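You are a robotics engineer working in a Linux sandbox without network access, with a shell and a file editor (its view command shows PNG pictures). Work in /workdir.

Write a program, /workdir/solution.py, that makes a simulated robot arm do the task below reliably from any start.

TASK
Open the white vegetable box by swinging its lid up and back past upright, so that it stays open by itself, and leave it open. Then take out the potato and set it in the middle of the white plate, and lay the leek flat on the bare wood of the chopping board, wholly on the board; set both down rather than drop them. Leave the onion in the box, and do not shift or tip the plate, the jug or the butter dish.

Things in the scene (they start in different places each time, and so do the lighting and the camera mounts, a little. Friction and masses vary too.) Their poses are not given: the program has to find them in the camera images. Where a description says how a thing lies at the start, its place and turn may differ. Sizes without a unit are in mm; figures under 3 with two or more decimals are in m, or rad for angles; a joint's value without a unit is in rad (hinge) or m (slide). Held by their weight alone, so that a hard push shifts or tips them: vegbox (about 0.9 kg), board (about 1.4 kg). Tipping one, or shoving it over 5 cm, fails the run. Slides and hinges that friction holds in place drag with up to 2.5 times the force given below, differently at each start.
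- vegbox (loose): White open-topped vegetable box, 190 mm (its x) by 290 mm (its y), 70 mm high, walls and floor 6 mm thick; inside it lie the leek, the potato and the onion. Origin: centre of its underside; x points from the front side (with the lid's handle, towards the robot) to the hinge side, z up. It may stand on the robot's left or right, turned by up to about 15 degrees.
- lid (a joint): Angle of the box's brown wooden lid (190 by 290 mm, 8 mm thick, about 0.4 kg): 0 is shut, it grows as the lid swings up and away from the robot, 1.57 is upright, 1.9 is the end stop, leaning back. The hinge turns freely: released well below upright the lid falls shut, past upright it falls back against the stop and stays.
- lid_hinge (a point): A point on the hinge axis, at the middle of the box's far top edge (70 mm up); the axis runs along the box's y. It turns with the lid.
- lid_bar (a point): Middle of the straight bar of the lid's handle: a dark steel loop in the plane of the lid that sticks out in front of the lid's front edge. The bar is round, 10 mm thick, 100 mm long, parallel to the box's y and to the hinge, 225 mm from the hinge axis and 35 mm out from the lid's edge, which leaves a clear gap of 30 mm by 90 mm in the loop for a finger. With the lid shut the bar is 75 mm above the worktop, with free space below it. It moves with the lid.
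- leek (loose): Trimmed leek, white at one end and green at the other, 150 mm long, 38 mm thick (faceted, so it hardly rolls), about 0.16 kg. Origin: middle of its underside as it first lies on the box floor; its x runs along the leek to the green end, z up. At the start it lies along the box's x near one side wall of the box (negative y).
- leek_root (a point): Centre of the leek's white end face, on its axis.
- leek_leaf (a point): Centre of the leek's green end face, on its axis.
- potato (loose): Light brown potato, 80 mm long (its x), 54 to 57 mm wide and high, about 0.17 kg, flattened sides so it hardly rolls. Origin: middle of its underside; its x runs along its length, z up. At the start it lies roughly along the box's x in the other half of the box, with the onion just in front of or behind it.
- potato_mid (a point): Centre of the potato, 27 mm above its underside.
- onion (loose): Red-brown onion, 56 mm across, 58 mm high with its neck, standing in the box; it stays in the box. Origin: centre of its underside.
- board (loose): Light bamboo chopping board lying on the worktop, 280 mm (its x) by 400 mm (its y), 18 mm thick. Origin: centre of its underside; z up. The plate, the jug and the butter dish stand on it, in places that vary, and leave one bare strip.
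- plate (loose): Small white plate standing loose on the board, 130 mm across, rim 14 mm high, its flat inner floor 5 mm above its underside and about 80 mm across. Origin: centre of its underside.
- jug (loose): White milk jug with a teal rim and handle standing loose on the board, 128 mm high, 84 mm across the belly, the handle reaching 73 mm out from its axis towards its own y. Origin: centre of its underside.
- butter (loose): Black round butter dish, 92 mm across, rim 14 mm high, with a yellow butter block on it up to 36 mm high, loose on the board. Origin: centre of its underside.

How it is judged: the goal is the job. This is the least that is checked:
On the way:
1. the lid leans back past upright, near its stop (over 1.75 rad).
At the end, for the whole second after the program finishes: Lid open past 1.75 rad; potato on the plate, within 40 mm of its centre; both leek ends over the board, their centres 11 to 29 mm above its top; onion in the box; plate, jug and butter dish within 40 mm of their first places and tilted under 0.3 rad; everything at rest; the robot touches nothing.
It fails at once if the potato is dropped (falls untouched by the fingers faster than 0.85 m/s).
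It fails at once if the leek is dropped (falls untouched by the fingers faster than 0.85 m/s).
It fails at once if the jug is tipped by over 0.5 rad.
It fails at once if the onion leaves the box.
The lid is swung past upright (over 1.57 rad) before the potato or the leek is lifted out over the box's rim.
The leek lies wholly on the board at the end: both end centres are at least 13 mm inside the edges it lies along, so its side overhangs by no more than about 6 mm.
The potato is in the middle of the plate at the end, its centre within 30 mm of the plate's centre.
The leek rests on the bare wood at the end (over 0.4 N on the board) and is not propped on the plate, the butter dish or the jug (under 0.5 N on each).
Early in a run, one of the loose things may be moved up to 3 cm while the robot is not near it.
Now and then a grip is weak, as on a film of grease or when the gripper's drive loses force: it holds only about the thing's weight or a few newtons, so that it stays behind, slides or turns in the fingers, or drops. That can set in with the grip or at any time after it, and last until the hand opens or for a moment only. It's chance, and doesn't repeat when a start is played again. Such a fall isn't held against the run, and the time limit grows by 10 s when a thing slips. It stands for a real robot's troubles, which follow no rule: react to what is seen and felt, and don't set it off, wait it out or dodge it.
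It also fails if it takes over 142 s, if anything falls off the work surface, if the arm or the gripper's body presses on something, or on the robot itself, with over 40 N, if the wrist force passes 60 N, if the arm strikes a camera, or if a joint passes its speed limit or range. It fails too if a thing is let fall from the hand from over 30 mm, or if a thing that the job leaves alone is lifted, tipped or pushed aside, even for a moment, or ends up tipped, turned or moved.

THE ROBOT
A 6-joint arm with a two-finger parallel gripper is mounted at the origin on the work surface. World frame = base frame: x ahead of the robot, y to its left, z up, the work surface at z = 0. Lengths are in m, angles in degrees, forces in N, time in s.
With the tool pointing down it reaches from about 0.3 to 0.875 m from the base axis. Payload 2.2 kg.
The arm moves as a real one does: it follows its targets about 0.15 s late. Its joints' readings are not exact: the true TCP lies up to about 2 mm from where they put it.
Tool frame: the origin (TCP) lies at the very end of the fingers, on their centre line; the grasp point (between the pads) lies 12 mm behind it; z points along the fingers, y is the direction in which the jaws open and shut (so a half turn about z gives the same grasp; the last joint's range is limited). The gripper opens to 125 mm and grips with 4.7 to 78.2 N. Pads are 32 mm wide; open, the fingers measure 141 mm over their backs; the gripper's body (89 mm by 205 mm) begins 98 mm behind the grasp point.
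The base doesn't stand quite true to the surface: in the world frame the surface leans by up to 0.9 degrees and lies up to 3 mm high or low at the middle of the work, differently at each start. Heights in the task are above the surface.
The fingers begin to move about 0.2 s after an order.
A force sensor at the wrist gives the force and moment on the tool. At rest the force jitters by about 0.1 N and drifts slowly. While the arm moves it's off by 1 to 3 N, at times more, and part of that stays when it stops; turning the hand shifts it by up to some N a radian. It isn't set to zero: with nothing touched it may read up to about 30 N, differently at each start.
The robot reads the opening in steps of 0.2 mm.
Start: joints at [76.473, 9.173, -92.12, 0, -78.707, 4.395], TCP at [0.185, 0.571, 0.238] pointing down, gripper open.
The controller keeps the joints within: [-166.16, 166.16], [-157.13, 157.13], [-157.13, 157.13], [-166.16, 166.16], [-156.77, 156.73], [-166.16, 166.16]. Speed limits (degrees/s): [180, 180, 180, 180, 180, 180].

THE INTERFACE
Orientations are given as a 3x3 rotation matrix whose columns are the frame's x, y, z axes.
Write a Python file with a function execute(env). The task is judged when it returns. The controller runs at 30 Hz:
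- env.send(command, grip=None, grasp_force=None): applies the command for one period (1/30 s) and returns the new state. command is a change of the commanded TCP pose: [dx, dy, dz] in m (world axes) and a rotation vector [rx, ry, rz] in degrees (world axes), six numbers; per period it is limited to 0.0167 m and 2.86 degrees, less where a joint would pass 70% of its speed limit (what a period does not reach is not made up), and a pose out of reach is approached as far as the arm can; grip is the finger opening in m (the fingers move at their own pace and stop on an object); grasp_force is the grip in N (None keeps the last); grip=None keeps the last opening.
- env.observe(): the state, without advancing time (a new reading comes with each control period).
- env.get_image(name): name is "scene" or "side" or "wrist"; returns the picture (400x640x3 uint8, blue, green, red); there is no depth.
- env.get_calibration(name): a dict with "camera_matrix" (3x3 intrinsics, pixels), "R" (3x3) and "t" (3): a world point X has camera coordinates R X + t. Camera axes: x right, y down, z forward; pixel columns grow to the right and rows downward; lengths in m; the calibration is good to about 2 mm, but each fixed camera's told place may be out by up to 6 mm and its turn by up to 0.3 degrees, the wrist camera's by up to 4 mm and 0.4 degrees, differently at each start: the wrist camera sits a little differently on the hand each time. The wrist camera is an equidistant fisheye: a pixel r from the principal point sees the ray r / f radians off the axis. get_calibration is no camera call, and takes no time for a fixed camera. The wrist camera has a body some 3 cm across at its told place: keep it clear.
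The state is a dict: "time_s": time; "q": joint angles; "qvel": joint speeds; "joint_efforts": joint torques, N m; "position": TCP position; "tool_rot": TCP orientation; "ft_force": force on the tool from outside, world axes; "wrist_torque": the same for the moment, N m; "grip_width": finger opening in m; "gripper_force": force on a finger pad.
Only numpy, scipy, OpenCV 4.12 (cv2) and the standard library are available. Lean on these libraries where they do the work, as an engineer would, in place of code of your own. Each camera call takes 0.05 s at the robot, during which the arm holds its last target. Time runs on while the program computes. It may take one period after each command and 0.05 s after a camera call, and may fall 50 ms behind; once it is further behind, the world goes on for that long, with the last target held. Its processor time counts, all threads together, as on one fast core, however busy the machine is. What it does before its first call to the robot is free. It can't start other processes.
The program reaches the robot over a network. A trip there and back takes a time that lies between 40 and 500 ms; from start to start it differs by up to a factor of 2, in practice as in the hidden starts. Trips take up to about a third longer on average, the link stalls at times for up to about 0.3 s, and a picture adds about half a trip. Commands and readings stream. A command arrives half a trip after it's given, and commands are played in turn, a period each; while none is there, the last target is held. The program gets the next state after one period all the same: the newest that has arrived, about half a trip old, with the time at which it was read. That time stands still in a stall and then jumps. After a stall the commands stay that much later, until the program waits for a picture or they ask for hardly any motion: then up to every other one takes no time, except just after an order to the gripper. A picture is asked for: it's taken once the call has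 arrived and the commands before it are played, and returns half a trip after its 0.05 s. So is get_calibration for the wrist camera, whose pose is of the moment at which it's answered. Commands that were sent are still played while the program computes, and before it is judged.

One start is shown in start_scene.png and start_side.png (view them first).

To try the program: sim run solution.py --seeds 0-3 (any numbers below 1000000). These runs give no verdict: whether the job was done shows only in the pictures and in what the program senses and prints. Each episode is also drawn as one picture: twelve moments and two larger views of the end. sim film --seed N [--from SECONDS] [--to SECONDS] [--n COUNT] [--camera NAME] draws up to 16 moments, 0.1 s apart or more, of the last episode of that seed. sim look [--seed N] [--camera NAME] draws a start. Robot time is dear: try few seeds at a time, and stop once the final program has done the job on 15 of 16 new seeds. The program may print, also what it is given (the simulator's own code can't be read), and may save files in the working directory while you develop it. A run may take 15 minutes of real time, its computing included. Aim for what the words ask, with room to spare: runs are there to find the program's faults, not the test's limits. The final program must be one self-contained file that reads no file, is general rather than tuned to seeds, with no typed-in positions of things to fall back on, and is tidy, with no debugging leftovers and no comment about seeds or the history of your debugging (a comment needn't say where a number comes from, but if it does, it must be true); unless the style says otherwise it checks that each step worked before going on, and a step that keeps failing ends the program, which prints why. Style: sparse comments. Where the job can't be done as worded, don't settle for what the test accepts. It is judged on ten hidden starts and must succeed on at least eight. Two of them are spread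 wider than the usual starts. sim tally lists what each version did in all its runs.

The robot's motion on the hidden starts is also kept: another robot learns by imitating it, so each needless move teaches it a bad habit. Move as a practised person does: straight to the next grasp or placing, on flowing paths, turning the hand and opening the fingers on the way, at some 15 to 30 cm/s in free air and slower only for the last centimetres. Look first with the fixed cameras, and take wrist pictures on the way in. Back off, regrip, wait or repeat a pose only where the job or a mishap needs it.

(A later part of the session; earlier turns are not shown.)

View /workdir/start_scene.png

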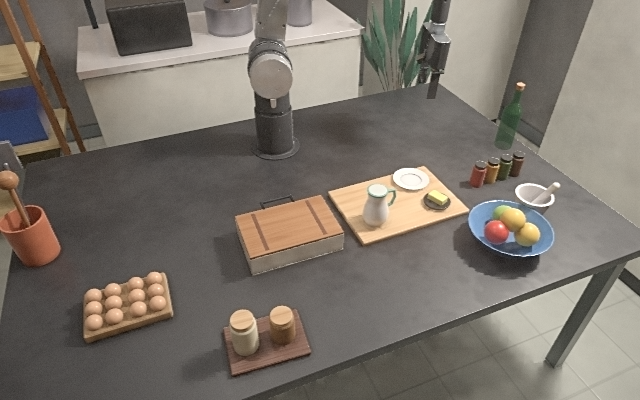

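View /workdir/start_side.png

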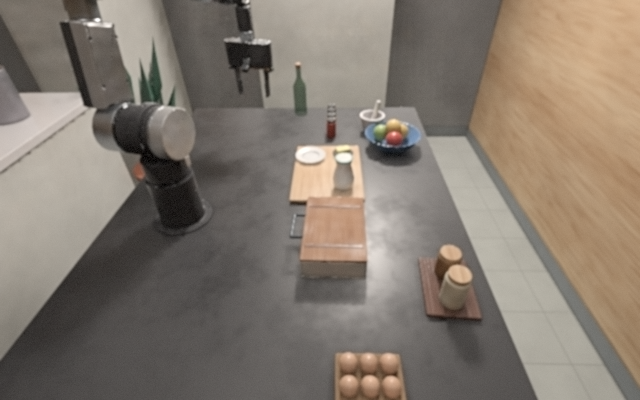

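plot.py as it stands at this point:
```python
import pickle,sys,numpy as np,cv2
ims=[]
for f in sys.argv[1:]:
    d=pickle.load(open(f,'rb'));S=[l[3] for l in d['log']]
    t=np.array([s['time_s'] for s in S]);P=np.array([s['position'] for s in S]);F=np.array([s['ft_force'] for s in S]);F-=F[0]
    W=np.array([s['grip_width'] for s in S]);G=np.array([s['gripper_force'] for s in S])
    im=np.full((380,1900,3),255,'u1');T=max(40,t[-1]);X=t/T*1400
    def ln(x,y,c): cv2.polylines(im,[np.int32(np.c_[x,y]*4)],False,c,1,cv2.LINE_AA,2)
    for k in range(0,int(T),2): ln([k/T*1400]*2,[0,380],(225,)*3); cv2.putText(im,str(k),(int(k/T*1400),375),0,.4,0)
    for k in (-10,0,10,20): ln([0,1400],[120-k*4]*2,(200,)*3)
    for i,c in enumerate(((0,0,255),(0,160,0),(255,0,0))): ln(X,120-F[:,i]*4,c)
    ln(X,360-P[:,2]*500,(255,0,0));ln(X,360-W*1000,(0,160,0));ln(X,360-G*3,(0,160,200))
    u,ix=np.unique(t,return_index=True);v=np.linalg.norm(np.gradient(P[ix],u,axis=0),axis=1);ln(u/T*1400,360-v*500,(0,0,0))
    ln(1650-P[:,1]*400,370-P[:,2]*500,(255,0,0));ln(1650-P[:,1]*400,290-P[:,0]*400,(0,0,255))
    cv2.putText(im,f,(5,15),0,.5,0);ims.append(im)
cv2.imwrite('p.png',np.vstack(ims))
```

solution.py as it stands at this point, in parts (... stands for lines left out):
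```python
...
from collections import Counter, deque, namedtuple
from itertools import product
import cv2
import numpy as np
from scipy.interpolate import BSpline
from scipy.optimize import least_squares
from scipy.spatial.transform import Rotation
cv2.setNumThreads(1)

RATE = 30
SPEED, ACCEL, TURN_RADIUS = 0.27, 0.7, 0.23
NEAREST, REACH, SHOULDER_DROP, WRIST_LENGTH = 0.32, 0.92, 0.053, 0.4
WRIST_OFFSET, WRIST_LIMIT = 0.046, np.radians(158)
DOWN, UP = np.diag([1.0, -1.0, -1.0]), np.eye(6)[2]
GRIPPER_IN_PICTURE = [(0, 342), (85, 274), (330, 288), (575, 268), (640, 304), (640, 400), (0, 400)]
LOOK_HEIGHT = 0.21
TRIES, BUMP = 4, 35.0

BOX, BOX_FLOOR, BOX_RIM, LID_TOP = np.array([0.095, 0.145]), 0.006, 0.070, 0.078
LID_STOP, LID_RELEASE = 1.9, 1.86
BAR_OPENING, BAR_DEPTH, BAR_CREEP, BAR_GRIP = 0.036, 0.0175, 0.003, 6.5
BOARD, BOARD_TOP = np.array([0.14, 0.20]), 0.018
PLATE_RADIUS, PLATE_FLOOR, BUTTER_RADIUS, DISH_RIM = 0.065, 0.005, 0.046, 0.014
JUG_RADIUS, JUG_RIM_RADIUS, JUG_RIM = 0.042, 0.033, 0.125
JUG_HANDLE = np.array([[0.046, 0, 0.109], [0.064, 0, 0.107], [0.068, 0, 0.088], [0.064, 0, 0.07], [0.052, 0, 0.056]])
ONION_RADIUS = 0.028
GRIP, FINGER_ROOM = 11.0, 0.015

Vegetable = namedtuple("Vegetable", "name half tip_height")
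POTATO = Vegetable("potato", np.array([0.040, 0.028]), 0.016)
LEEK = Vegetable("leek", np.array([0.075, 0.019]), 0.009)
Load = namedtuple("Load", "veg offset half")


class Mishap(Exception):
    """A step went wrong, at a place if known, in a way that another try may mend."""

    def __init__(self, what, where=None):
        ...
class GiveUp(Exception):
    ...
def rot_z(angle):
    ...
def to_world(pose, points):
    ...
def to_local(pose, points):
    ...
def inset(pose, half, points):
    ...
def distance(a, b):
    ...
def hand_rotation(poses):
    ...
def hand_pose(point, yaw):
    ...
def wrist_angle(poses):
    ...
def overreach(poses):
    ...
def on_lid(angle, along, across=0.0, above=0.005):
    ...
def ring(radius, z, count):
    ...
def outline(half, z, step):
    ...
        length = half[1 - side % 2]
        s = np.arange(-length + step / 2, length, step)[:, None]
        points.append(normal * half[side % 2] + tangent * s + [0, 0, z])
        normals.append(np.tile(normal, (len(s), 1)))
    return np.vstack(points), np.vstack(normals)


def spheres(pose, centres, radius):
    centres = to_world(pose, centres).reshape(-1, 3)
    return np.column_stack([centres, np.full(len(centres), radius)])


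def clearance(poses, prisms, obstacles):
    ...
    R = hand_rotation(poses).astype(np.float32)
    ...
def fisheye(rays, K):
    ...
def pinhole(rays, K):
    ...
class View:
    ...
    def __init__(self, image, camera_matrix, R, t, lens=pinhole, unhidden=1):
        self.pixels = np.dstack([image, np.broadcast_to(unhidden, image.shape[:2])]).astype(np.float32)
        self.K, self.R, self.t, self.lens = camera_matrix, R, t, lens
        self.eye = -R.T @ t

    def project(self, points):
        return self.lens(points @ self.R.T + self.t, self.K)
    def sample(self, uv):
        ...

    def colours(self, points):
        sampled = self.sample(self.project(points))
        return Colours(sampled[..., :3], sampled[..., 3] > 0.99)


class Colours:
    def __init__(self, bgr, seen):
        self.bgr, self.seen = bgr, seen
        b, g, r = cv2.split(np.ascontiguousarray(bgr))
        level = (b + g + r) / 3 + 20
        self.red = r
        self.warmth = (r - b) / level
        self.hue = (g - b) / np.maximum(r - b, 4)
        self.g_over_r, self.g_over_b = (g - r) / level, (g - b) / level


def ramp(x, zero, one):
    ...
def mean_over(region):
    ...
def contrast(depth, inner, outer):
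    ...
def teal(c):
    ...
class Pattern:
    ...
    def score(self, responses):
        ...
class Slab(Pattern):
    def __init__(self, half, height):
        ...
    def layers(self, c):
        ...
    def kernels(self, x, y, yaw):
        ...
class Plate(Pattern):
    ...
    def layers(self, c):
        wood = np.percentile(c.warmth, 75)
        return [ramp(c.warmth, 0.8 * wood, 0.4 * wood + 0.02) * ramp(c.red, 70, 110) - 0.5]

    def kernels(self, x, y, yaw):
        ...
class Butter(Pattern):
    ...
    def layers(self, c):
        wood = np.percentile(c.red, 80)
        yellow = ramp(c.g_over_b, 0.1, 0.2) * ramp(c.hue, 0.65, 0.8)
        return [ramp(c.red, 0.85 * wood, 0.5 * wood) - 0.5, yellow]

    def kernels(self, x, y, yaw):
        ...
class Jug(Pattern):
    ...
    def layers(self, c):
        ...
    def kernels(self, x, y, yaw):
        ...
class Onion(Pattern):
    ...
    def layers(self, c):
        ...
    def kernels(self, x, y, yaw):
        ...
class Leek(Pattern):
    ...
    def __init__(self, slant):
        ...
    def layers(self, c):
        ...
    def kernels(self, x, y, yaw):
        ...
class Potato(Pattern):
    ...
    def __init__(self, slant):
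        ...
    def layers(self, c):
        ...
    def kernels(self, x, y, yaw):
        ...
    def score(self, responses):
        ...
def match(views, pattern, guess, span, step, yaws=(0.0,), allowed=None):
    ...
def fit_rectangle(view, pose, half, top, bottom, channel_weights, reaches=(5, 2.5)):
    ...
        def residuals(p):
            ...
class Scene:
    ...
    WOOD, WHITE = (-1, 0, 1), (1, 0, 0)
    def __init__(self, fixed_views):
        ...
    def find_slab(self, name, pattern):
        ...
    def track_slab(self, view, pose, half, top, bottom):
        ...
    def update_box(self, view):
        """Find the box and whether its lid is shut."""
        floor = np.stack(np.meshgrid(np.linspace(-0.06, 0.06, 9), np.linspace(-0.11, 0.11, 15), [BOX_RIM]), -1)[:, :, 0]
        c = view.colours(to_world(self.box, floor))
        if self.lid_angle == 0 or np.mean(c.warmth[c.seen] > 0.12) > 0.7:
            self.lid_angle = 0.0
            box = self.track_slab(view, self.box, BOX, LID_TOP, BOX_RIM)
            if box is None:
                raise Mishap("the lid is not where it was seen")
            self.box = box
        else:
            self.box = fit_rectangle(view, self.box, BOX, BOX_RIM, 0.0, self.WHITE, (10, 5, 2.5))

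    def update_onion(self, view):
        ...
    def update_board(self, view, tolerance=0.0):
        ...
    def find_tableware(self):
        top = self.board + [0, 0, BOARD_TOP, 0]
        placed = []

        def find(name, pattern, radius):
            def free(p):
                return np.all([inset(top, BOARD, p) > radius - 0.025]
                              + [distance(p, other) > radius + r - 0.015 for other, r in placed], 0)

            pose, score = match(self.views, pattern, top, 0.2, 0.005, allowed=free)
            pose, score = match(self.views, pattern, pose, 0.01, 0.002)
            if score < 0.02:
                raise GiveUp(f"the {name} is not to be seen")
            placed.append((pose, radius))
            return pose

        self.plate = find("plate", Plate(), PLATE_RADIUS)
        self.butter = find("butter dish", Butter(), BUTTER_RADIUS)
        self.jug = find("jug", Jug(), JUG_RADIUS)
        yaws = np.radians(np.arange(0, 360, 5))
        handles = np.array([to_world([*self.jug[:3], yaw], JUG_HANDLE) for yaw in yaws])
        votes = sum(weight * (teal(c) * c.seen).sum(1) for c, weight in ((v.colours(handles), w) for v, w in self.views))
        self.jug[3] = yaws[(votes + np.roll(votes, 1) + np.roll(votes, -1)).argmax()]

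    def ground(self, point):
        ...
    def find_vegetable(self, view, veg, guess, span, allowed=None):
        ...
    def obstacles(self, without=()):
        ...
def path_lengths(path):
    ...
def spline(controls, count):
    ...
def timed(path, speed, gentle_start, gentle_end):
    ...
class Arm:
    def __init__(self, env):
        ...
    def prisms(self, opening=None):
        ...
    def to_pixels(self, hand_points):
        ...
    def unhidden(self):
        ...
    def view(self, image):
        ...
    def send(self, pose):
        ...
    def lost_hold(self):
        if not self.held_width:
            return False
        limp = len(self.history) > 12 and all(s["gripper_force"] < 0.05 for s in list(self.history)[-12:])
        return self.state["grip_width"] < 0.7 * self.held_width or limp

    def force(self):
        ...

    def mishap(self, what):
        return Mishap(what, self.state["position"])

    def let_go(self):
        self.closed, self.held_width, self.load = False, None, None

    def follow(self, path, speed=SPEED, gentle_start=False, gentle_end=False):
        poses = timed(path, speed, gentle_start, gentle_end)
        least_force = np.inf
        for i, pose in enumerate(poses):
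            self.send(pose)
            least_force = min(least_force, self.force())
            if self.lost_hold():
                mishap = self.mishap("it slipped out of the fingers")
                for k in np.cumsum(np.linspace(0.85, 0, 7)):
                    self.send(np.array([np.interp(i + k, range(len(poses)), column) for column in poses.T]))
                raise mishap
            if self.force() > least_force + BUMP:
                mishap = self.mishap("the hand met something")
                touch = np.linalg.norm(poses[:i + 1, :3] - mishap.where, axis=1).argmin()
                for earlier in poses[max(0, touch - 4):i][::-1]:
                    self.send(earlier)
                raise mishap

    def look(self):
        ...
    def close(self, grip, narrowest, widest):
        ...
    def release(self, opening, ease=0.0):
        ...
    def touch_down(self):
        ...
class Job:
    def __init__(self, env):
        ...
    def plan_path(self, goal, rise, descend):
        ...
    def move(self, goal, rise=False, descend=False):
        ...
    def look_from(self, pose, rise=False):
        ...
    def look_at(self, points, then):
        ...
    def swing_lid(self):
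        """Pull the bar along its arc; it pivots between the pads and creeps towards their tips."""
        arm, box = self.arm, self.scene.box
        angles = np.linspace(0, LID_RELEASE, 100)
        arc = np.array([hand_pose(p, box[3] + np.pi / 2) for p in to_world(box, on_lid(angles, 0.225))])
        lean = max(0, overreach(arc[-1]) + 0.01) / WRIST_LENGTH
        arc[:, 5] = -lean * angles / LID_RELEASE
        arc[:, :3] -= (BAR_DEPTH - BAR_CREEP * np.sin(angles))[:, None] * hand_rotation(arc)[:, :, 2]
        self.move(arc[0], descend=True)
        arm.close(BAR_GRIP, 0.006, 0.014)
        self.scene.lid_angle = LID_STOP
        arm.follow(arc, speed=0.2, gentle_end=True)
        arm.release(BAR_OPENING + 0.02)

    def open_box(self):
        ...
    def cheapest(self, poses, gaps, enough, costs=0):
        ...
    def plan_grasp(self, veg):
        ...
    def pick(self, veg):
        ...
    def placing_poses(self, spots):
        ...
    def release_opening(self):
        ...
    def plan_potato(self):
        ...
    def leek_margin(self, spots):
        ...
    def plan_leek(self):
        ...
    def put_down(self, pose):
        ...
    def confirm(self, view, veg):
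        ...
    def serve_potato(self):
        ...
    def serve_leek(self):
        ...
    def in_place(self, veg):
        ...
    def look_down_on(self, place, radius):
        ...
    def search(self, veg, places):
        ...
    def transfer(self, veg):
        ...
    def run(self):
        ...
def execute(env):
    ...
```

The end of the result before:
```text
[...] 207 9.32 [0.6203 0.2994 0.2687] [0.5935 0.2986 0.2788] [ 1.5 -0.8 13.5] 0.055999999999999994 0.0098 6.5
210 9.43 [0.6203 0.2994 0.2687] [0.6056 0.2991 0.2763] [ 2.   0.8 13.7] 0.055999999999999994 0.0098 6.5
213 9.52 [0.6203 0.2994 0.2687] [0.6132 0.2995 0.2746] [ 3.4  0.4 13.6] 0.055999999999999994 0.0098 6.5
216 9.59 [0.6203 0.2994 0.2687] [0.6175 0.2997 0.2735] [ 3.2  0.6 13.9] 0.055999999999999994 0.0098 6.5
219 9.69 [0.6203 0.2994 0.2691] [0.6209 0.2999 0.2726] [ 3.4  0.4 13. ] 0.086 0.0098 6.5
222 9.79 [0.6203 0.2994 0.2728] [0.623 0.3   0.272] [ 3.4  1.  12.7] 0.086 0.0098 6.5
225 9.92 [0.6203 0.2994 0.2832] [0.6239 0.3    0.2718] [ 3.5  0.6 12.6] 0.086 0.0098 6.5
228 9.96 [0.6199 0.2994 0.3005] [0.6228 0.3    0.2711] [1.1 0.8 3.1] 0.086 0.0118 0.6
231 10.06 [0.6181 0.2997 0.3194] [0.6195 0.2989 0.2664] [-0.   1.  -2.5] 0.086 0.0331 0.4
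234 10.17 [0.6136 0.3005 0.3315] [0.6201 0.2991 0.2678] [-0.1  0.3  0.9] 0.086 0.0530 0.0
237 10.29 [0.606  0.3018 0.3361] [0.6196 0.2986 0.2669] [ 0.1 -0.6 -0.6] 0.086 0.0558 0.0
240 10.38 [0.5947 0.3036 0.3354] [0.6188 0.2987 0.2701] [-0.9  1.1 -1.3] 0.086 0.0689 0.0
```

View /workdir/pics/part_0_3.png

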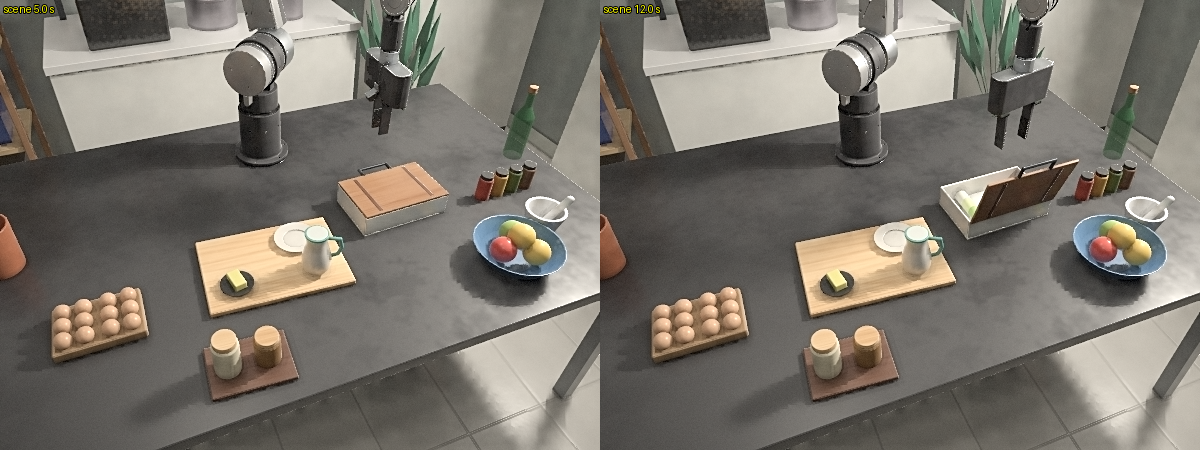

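```bash
cd /workdir; cat > ed.py <<'E'
s=open('solution.py').read()
def rep(a,b):
    global s
    assert s.count(a)==1,(a,s.count(a)); s=s.replace(a,b)
def between(a,b,new):
    global s
    i=s.index(a); j=s.index(b,i); s=s[:i]+new+s[j:]
def save(): open('solution.py','w').write(s)
E
python3 - <<'E'
from ed import *
rep('[(0, 342), (85, 274), (330, 288), (575, 268), (640, 304),','[(0, 325), (85, 264), (330, 276), (570, 260), (640, 292),')
rep('''        self.eye = -R.T @ t

    def project''','''        self.eye = -R.T @ t
        self.wood = Wood(warmth=0.3, red=200)

    def project''')
rep('Colours(sampled[..., :3], sampled[..., 3] > 0.99)','Colours(sampled[..., :3], sampled[..., 3] > 0.99, self.wood)')
rep('''bgr, seen):
        self.bgr, self.seen = bgr, seen''','''bgr, seen, wood):
        self.bgr, self.seen, self.wood = bgr, seen, wood''')
rep('Load = namedtuple','Wood = namedtuple("Wood", "warmth red")\nLoad = namedtuple')
rep('''        wood = np.percentile(c.warmth, 75)
        return [ramp(c.warmth, 0.8 * wood, 0.4 * wood + 0.02) * ramp(c.red, 70, 110) - 0.5]''','''        return [ramp(c.warmth, 0.8 * c.wood.warmth, 0.4 * c.wood.warmth + 0.02) * ramp(c.red, 70, 110) - 0.5]''')
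rep('''        wood = np.percentile(c.red, 80)
''','')
rep('0.85 * wood, 0.5 * wood','0.85 * c.wood.red, 0.5 * c.wood.red')
rep('''        placed = []

''','''        for view, _ in self.views:
            c = view.colours(to_world(top, lattice(BOARD - 0.02, 0.0)))
            if c.seen.mean() > 0.2:
                view.wood = Wood(max(np.median(c.warmth[c.seen]), 0.12), max(np.median(c.red[c.seen]), 80))
        placed = []

''')
rep('''        floor = np.stack(np.meshgrid(np.linspace(-0.06, 0.06, 9), np.linspace(-0.11, 0.11, 15), [BOX_RIM]), -1)[:, :, 0]
        c = view.colours(to_world(self.box, floor))
        if self.lid_angle == 0 or np.mean(c.warmth[c.seen] > 0.12) > 0.7:''','''        c = view.colours(to_world(self.box, lattice(BOX - 0.03, BOX_RIM)))
        if self.lid_angle == 0 or (c.seen & (c.warmth > 0.12)).sum() > 0.75 * max(c.seen.sum(), 40):''')
rep('def spheres(','''def lattice(half, z):
    return np.stack(np.meshgrid(*np.linspace(-half, half, 14).T, [z]), -1)[:, :, 0]


def spheres(''')
rep('BAR_OPENING, BAR_DEPTH, BAR_CREEP, BAR_GRIP = 0.036, 0.0175, 0.003, 6.5','BAR_OPENING, BAR_CAGE, BAR_DEPTH, BAR_GRIP = 0.036, 0.015, 0.018, 7.0')
rep('LID_STOP, LID_RELEASE = 1.9, 1.86','LID_LOOSEN, LID_RELEASE, LID_STOP = 0.8, 1.87, 1.9')
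rep('np.array([0.040, 0.028]), 0.016)','np.array([0.040, 0.028]), 0.013)')
rep('np.array([0.075, 0.019]), 0.009)','np.array([0.075, 0.019]), 0.008)')
rep('''Pull the bar along its arc; it pivots between the pads and creeps towards their tips.''','''Lift the bar along its arc, then loosen the jaws and push it on, so that the box is not dragged.''')
rep('''(BAR_DEPTH - BAR_CREEP * np.sin(angles))[:, None] * hand_rotation(arc)[:, :, 2]''','''BAR_DEPTH * hand_rotation(arc)[:, :, 2]''')
rep('''        arm.follow(arc, speed=0.2, gentle_end=True)
''','''
        def loosen(pose):
            if pose[2] > arc[np.searchsorted(angles, LID_LOOSEN), 2]:
                arm.closed, arm.opening = False, BAR_CAGE

        arm.follow(arc, speed=0.2, gentle_end=True, on_the_way=loosen)
''')
rep('gentle_start=False, gentle_end=False):\n        poses','gentle_start=False, gentle_end=False, on_the_way=None):\n        poses')
rep('''        for i, pose in enumerate(poses):
''','''        for i, pose in enumerate(poses):
            if on_the_way:
                on_the_way(pose)
''')
rep('''0.7 * self.held_width or limp''','''0.7 * self.held_width or (self.closed and limp)''')
save()
E
cat >> rec.py <<'E'
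_execute0=_execute
def _execute(r):
    _execute0(r)
    for n in ('scene','side'): r.get_image(n)
E
cat solution.py rec.py > dev.py; sim run dev.py --seeds 2,3,6,7 | sed 's/array//g;s/np.float64//g' | tee last.txt; python3 plot.py $(grep FILE last.txt | awk '{print $2}')
```

View /workdir/p.png

```text
seed 2: ran (44.33 s, 0.47 s of it while the program computed)
  peaks (forces smoothed over 0.04 s; joint_speed as a share of its limit): {'wrist_N': 10.29, 'joint_speed': 0.37}
  printed:
    FILE /workdir/runs/r215113_10128.pkl
      5.7 update_box (([ 0.437 , -0.3368, -0.0048, -0.2077]), 0.0)
      7.8 close (0.0098, ([-2.3,  0.9,  3.3]), ([ 0.3098, -0.31  ,  0.0522,  1.3631,  0.    ,  0.    ]))
     13.9 update_box (([ 0.4398, -0.3348, -0.0072, -0.217 ]), 1.9)
     13.9 find_vegetable ('potato', ([ 0.4098, -0.2778, -0.0012,  3.0194]), 'd_guess 0.0644', 'Potato 0.70')
     13.9 find_vegetable ('leek', ([ 0.4278, -0.4083, -0.0012,  6.0563]), 'd_guess 0.0745', 'Leek 0.85')
     16.2 close (0.0544, ([-0.1,  0. ,  1.6]), ([ 0.4098, -0.2778,  0.0118, -0.1222,  0.    ,  0.    ]))
     16.2 plan_potato (([ 0.463 ,  0.34  ,  0.036 , -0.2967,  0.    ,  0.    ]), 'gap 0.0387')
     19.8 update_board (([ 0.5162,  0.3351, -0.0007, -0.0954]), ([ 0.067, -0.101, -0.052, -0.008,  0.07 ,  0.112]), 70)
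     19.8 plan_potato (([ 0.4632,  0.3321,  0.0353, -0.3018,  0.0022,  0.0012]), 'gap 0.0459')
     22.7 touch_down ((0.0013), ([-0.8, -0.2,  3.4]), ([0.4635, 0.3329, 0.0346]), ([ 0.4632,  0.3321,  0.0333, -0.3018,  0.0022,  0.0012]))
     25.6 update_board (([ 0.5162,  0.3351, -0.0007, -0.0954]), ([ 0.067, -0.101, -0.054, -0.01 ,  0.065,  0.092]), 70)
     25.6 find_vegetable ('potato', ([0.4647, 0.3336, 0.0223, 2.9496]), 'd_guess 0.0021', 'Potato 0.61')
     25.7 find_vegetable ('leek', ([ 0.4278, -0.4143, -0.0012, -0.1745]), 'd_guess 0.0060', 'Leek 0.66')
     29.5 close (0.038, ([ 0. , -0.4,  0.9]), ([ 0.4278, -0.4083,  0.0068, -0.2269,  0.    ,  0.    ]))
     29.5 plan_leek (([-0.0521, -0.165 ,  0.026 ]), ([ 0.4486,  0.1758,  0.0253, -0.0954,  0.    ,  0.    ]), 'gap 0.0149 edge 0.0129')
    leek: it slipped out of the fingers
     32.3 find_vegetable ('leek', ([ 0.4262, -0.4114, -0.0012,  6.0563]), 'd_guess 0.0477', 'Leek 0.85')
     32.4 update_box (([ 0.4411, -0.3349, -0.0052, -0.2127]), 1.9)
     34.6 close (0.038, ([-0.4, -0.4,  0.5]), ([ 0.4262, -0.4114,  0.0068, -0.2269,  0.    ,  0.    ]))
     34.6 plan_leek (([-0.0521, -0.165 ,  0.026 ]), ([ 0.4486,  0.1758,  0.0253, -0.0954,  0.    ,  0.    ]), 'gap 0.0149 edge 0.0129')
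     39.6 touch_down ((0.0021), ([-1.4, -0.5,  3.2]), ([0.449 , 0.1757, 0.0256]), ([ 0.4486,  0.1758,  0.0235, -0.0954,  0.    ,  0.    ]))
     41.8 find_vegetable ('leek', ([ 0.4471,  0.1743,  0.0173, -0.1047]), 'd_guess 0.0021', 'Leek 0.88')
    done: lid open, potato on the plate, leek on the board
    ['Slab 0.26', 'Slab 0.19', 'Plate 0.25', 'Plate 0.26', 'Butter 0.20', 'Butter 0.20', 'Jug 0.24', 'Jug 0.24', 'Slab 0.56', 'Onion 0.91', 'Slab 0.63', 'Plate 1.15', 'Plate 1.22', 'Butter 0.75', 'Butter 0.74', 'Jug 1.47', 'Jug 1.58', 'Slab 0.60', 'Plate 1.56', 'Plate 1.62', 'Butter 0.99', 'Butter 1.00', 'Jug 2.28', 'Jug 2.33', 'Onion 0.90']
seed 3: ran (35.63 s, 0.18 s of it while the program computed)
  peaks (forces smoothed over 0.04 s; joint_speed as a share of its limit): {'wrist_N': 45.48, 'joint_speed': 0.43}
  printed:
    FILE /workdir/runs/r215113_10129.pkl
      4.2 update_box (([0.4567, 0.2925, 0.    , 0.0442]), 0.0)
      6.4 close (0.0098, ([-2.7, -0.3,  3.2]), ([0.3268, 0.2868, 0.057 , 1.615 , 0.    , 0.    ]))
     12.6 update_box (([ 0.4548,  0.2934, -0.0021,  0.0431]), 1.9)
     12.6 find_vegetable ('potato', ([0.5118, 0.3594, 0.0039, 0.0698]), 'd_guess 0.0872', 'Potato 0.69')
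     12.7 find_vegetable ('leek', ([0.4728, 0.2169, 0.0039, 0.    ]), 'd_guess 0.0786', 'Leek 0.86')
     15.2 close (0.0556, ([-0.9, -0.8,  2.3]), ([ 0.5118,  0.3594,  0.0169,  0.0698, -0.12  ,  0.    ]))
     15.2 plan_potato (([ 0.515 , -0.062 ,  0.036 ,  0.0698, -0.12  ,  0.    ]), 'gap 0.0371')
     18.5 update_board (([ 0.5687, -0.1458, -0.003 , -0.0705]), ([ 0.068,  0.107, -0.061,  0.086,  0.068, -0.116]), 75)
     18.5 plan_potato (([ 0.5137, -0.0558,  0.033 ,  0.1013, -0.118 , -0.0012]), 'gap 0.0442')
     21.1 touch_down ((0.0041), ([-4.6,  2.8, 24.5]), ([ 0.5189, -0.0571,  0.0374]), ([ 0.5137, -0.0558,  0.0333,  0.1013, -0.118 , -0.0012]))
     23.8 update_board (([ 0.5687, -0.1458, -0.003 , -0.0705]), ([ 0.068,  0.105, -0.059,  0.079,  0.069, -0.118]), 75)
     23.9 find_vegetable ('potato', ([ 0.5167, -0.0513,  0.02  ,  0.0349]), 'd_guess 0.0054', 'Potato 0.70')
     23.9 find_vegetable ('leek', ([0.4743, 0.2169, 0.0039, 0.0698]), 'd_guess 0.0015', 'Leek 0.82')
     26.6 close (0.0382, ([-0.6, -0.1,  1.1]), ([0.4728, 0.2169, 0.0119, 0.    , 0.    , 0.    ]))
     26.6 plan_leek (([-0.0214, -0.046 ,  0.026 ]), ([ 0.5441, -0.1902,  0.023 ,  0.1913,  0.    ,  0.    ]), 'gap 0.0254 edge 0.0412')
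     30.4 touch_down ((0.0023), ([-0.5,  0.1,  1.3]), ([ 0.5446, -0.1897,  0.0243]), ([ 0.5441, -0.1902,  0.022 ,  0.1913,  0.    ,  0.    ]))
     32.7 find_vegetable ('leek', ([ 0.5426, -0.1902,  0.015 ,  0.192 ]), 'd_guess 0.0015', 'Leek 0.87')
    done: lid open, potato on the plate, leek on the board
    ['Slab 0.18', 'Slab 0.26', 'Plate 0.29', 'Plate 0.29', 'Butter 0.38', 'Butter 0.39', 'Jug 0.27', 'Jug 0.28', 'Slab 0.57', 'Onion 0.93', 'Slab 0.63', 'Plate 1.15', 'Plate 1.18', 'Butter 1.44', 'Butter 1.46', 'Jug 1.97', 'Jug 2.00', 'Slab 0.69', 'Plate 1.41', 'Plate 1.47', 'Butter 1.95', 'Butter 1.95', 'Jug 2.98', 'Jug 2.97']
seed 6: ran (39.11 s, 0.28 s of it while the program computed)
  peaks (forces smoothed over 0.04 s; joint_speed as a share of its limit): {'wrist_N': 11.29, 'joint_speed': 0.37}
  printed:
    FILE /workdir/runs/r215114_10132.pkl
      5.5 update_box (([ 0.5123, -0.2658,  0.0011, -0.0602]), 0.0)
      7.5 close (0.0098, ([-3.5, -0.3,  4.7]), ([ 0.3826, -0.2579,  0.0581,  1.5105,  0.    ,  0.    ]))
     13.6 update_box (([ 0.5108, -0.2669,  0.0011, -0.0665]), 1.9)
     13.6 find_vegetable ('potato', ([ 0.4718, -0.1964,  0.0071,  2.9845]), 'd_guess 0.0806', 'Potato 0.70')
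     13.6 find_vegetable ('leek', ([ 0.5018, -0.3509,  0.0071, -0.1396]), 'd_guess 0.0845', 'Leek 0.85')
     15.9 close (0.054, ([-0.2,  0.1,  0.7]), ([ 0.4718, -0.1964,  0.0201, -0.1571,  0.    ,  0.    ]))
     15.9 plan_potato (([ 0.532 ,  0.337 ,  0.036 , -0.1571,  0.    ,  0.    ]), 'gap 0.0574')
     19.4 update_board (([ 0.4555,  0.3081,  0.0036, -0.0334]), ([-0.067,  0.118,  0.074,  0.029,  0.064, -0.118]), 75)
     19.5 plan_potato (([ 0.5305,  0.3351,  0.0396, -0.1022,  0.0026,  0.0007]), 'gap 0.0544')
     23.6 touch_down ((0.0021), ([-2.3, -0.7,  4.9]), ([0.5302, 0.3362, 0.0365]), ([ 0.5305,  0.3351,  0.0344, -0.1022,  0.0026,  0.0007]))
     26.5 update_board (([ 0.4555,  0.3081,  0.0036, -0.0334]), ([-0.067,  0.118,  0.074,  0.029,  0.062, -0.118]), 75)
     26.5 find_vegetable ('potato', ([0.532 , 0.3366, 0.0266, 0.    ]), 'd_guess 0.0021', 'Potato 0.58')
     26.6 find_vegetable ('leek', ([ 0.5048, -0.3554,  0.0071, -0.1047]), 'd_guess 0.0054', 'Leek 0.75')
     30.0 close (0.038, ([-0.2, -0. ,  1.1]), ([ 0.5018, -0.3509,  0.0151, -0.1396,  0.    ,  0.    ]))
     30.0 plan_leek (([-0.0471, -0.09  ,  0.026 ]), ([0.4053, 0.2197, 0.0296, 0.752 , 0.    , 0.    ]), 'gap 0.0252 edge 0.0264')
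     34.5 touch_down ((0.0012), ([-1.1,  2.9,  0.6]), ([0.4057, 0.2192, 0.0298]), ([0.4053, 0.2197, 0.0286, 0.752 , 0.    , 0.    ]))
     36.8 find_vegetable ('leek', ([0.4068, 0.2182, 0.0216, 0.7505]), 'd_guess 0.0021', 'Leek 0.88')
    done: lid open, potato on the plate, leek on the board
    ['Slab 0.22', 'Slab 0.18', 'Plate 0.26', 'Plate 0.26', 'Butter 0.27', 'Butter 0.27', 'Jug 0.11', 'Jug 0.11', 'Slab 0.55', 'Onion 0.93', 'Slab 0.54', 'Plate 1.33', 'Plate 1.40', 'Butter 1.41', 'Butter 1.40', 'Jug 1.46', 'Jug 1.55', 'Slab 0.46', 'Plate 1.68', 'Plate 1.78', 'Butter 1.69', 'Butter 1.70', 'Jug 1.02', 'Jug 1.09']
seed 7: ran (36.87 s, 0.34 s of it while the program computed)
  peaks (forces smoothed over 0.04 s; joint_speed as a share of its limit): {'wrist_N': 11.5, 'joint_speed': 0.43}
  printed:
    FILE /workdir/runs/r215114_10131.pkl
      4.2 update_box (([ 0.5351,  0.3091,  0.0061, -0.1341]), 0.0)
      6.4 close (0.0098, ([-2.8, -0.4,  3.5]), ([0.4063, 0.3265, 0.0631, 1.4367, 0.    , 0.    ]))
     12.7 update_box (([ 0.5396,  0.311 ,  0.0039, -0.1426]), 1.9)
     12.7 find_vegetable ('potato', ([0.5876, 0.359 , 0.0099, 0.1047]), 'd_guess 0.0679', 'Potato 0.65')
     12.8 find_vegetable ('leek', ([0.5306, 0.2315, 0.0099, 6.0912]), 'd_guess 0.0800', 'Leek 0.75')
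     15.3 close (0.0569, ([-0.3, -0.7,  1.8]), ([ 0.5876,  0.359 ,  0.0229,  0.1047, -0.12  ,  0.    ]))
     15.3 plan_potato (([ 0.609 , -0.039 ,  0.036 ,  0.1047, -0.12  ,  0.    ]), 'gap 0.0391')
     19.0 update_board (([ 0.5464, -0.1135, -0.002 ,  0.0664]), ([-0.068,  0.115,  0.072,  0.065,  0.063, -0.111]), 100)
     19.0 plan_potato (([ 0.6144, -0.0435,  0.034 ,  0.1015, -0.118 , -0.0009]), 'gap 0.0348')
     22.1 touch_down ((0.0013), ([-1.2,  0.6,  3.4]), ([ 0.6145, -0.0443,  0.0336]), ([ 0.6144, -0.0435,  0.0323,  0.1015, -0.118 , -0.0009]))
     24.9 update_board (([ 0.5464, -0.1135, -0.002 ,  0.0664]), ([-0.068,  0.115,  0.074,  0.065,  0.063, -0.112]), 100)
     24.9 find_vegetable ('potato', ([ 0.6174, -0.0435,  0.021 ,  0.0873]), 'd_guess 0.0030', 'Potato 0.68')
     25.0 find_vegetable ('leek', ([0.5306, 0.2315, 0.0099, 6.161 ]), 'd_guess 0.0000', 'Leek 0.71')
     27.6 close (0.038, ([-0.2, -0.7,  0.8]), ([ 0.5306,  0.2315,  0.0179, -0.192 ,  0.    ,  0.    ]))
     27.6 plan_leek (([-0.0571, -0.039 ,  0.026 ]), ([ 0.492 , -0.1562,  0.024 , -1.1126,  0.    ,  0.    ]), 'gap 0.0289 edge 0.0367')
     31.7 touch_down ((0.0017), ([-2.8, -0.9,  1.4]), ([ 0.4919, -0.1558,  0.0249]), ([ 0.492 , -0.1562,  0.0232, -1.1126,  0.    ,  0.    ]))
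     34.1 find_vegetable ('leek', ([ 0.4935, -0.1562,  0.016 ,  5.1662]), 'd_guess 0.0015', 'Leek 0.86')
    done: lid open, potato on the plate, leek on the board
    ['Slab 0.15', 'Slab 0.19', 'Plate 0.35', 'Plate 0.36', 'Butter 0.34', 'Butter 0.35', 'Jug 0.34', 'Jug 0.34', 'Slab 0.54', 'Onion 0.92', 'Slab 0.57', 'Plate 1.28', 'Plate 1.31', 'Butter 1.43', 'Butter 1.46', 'Jug 1.63', 'Jug 1.62', 'Slab 0.56', 'Plate 1.71', 'Plate 1.74', 'Butter 1.93', 'Butter 1.97', 'Jug 1.28', 'Jug 1.26']
seed 2 drawn, picture: /workdir/pics/film_30_2.png
seed 3 drawn, picture: /workdir/pics/film_30_3.png
seed 6 drawn, picture: /workdir/pics/film_30_6.png
seed 7 drawn, picture: /workdir/pics/film_30_7.png
4 run
```

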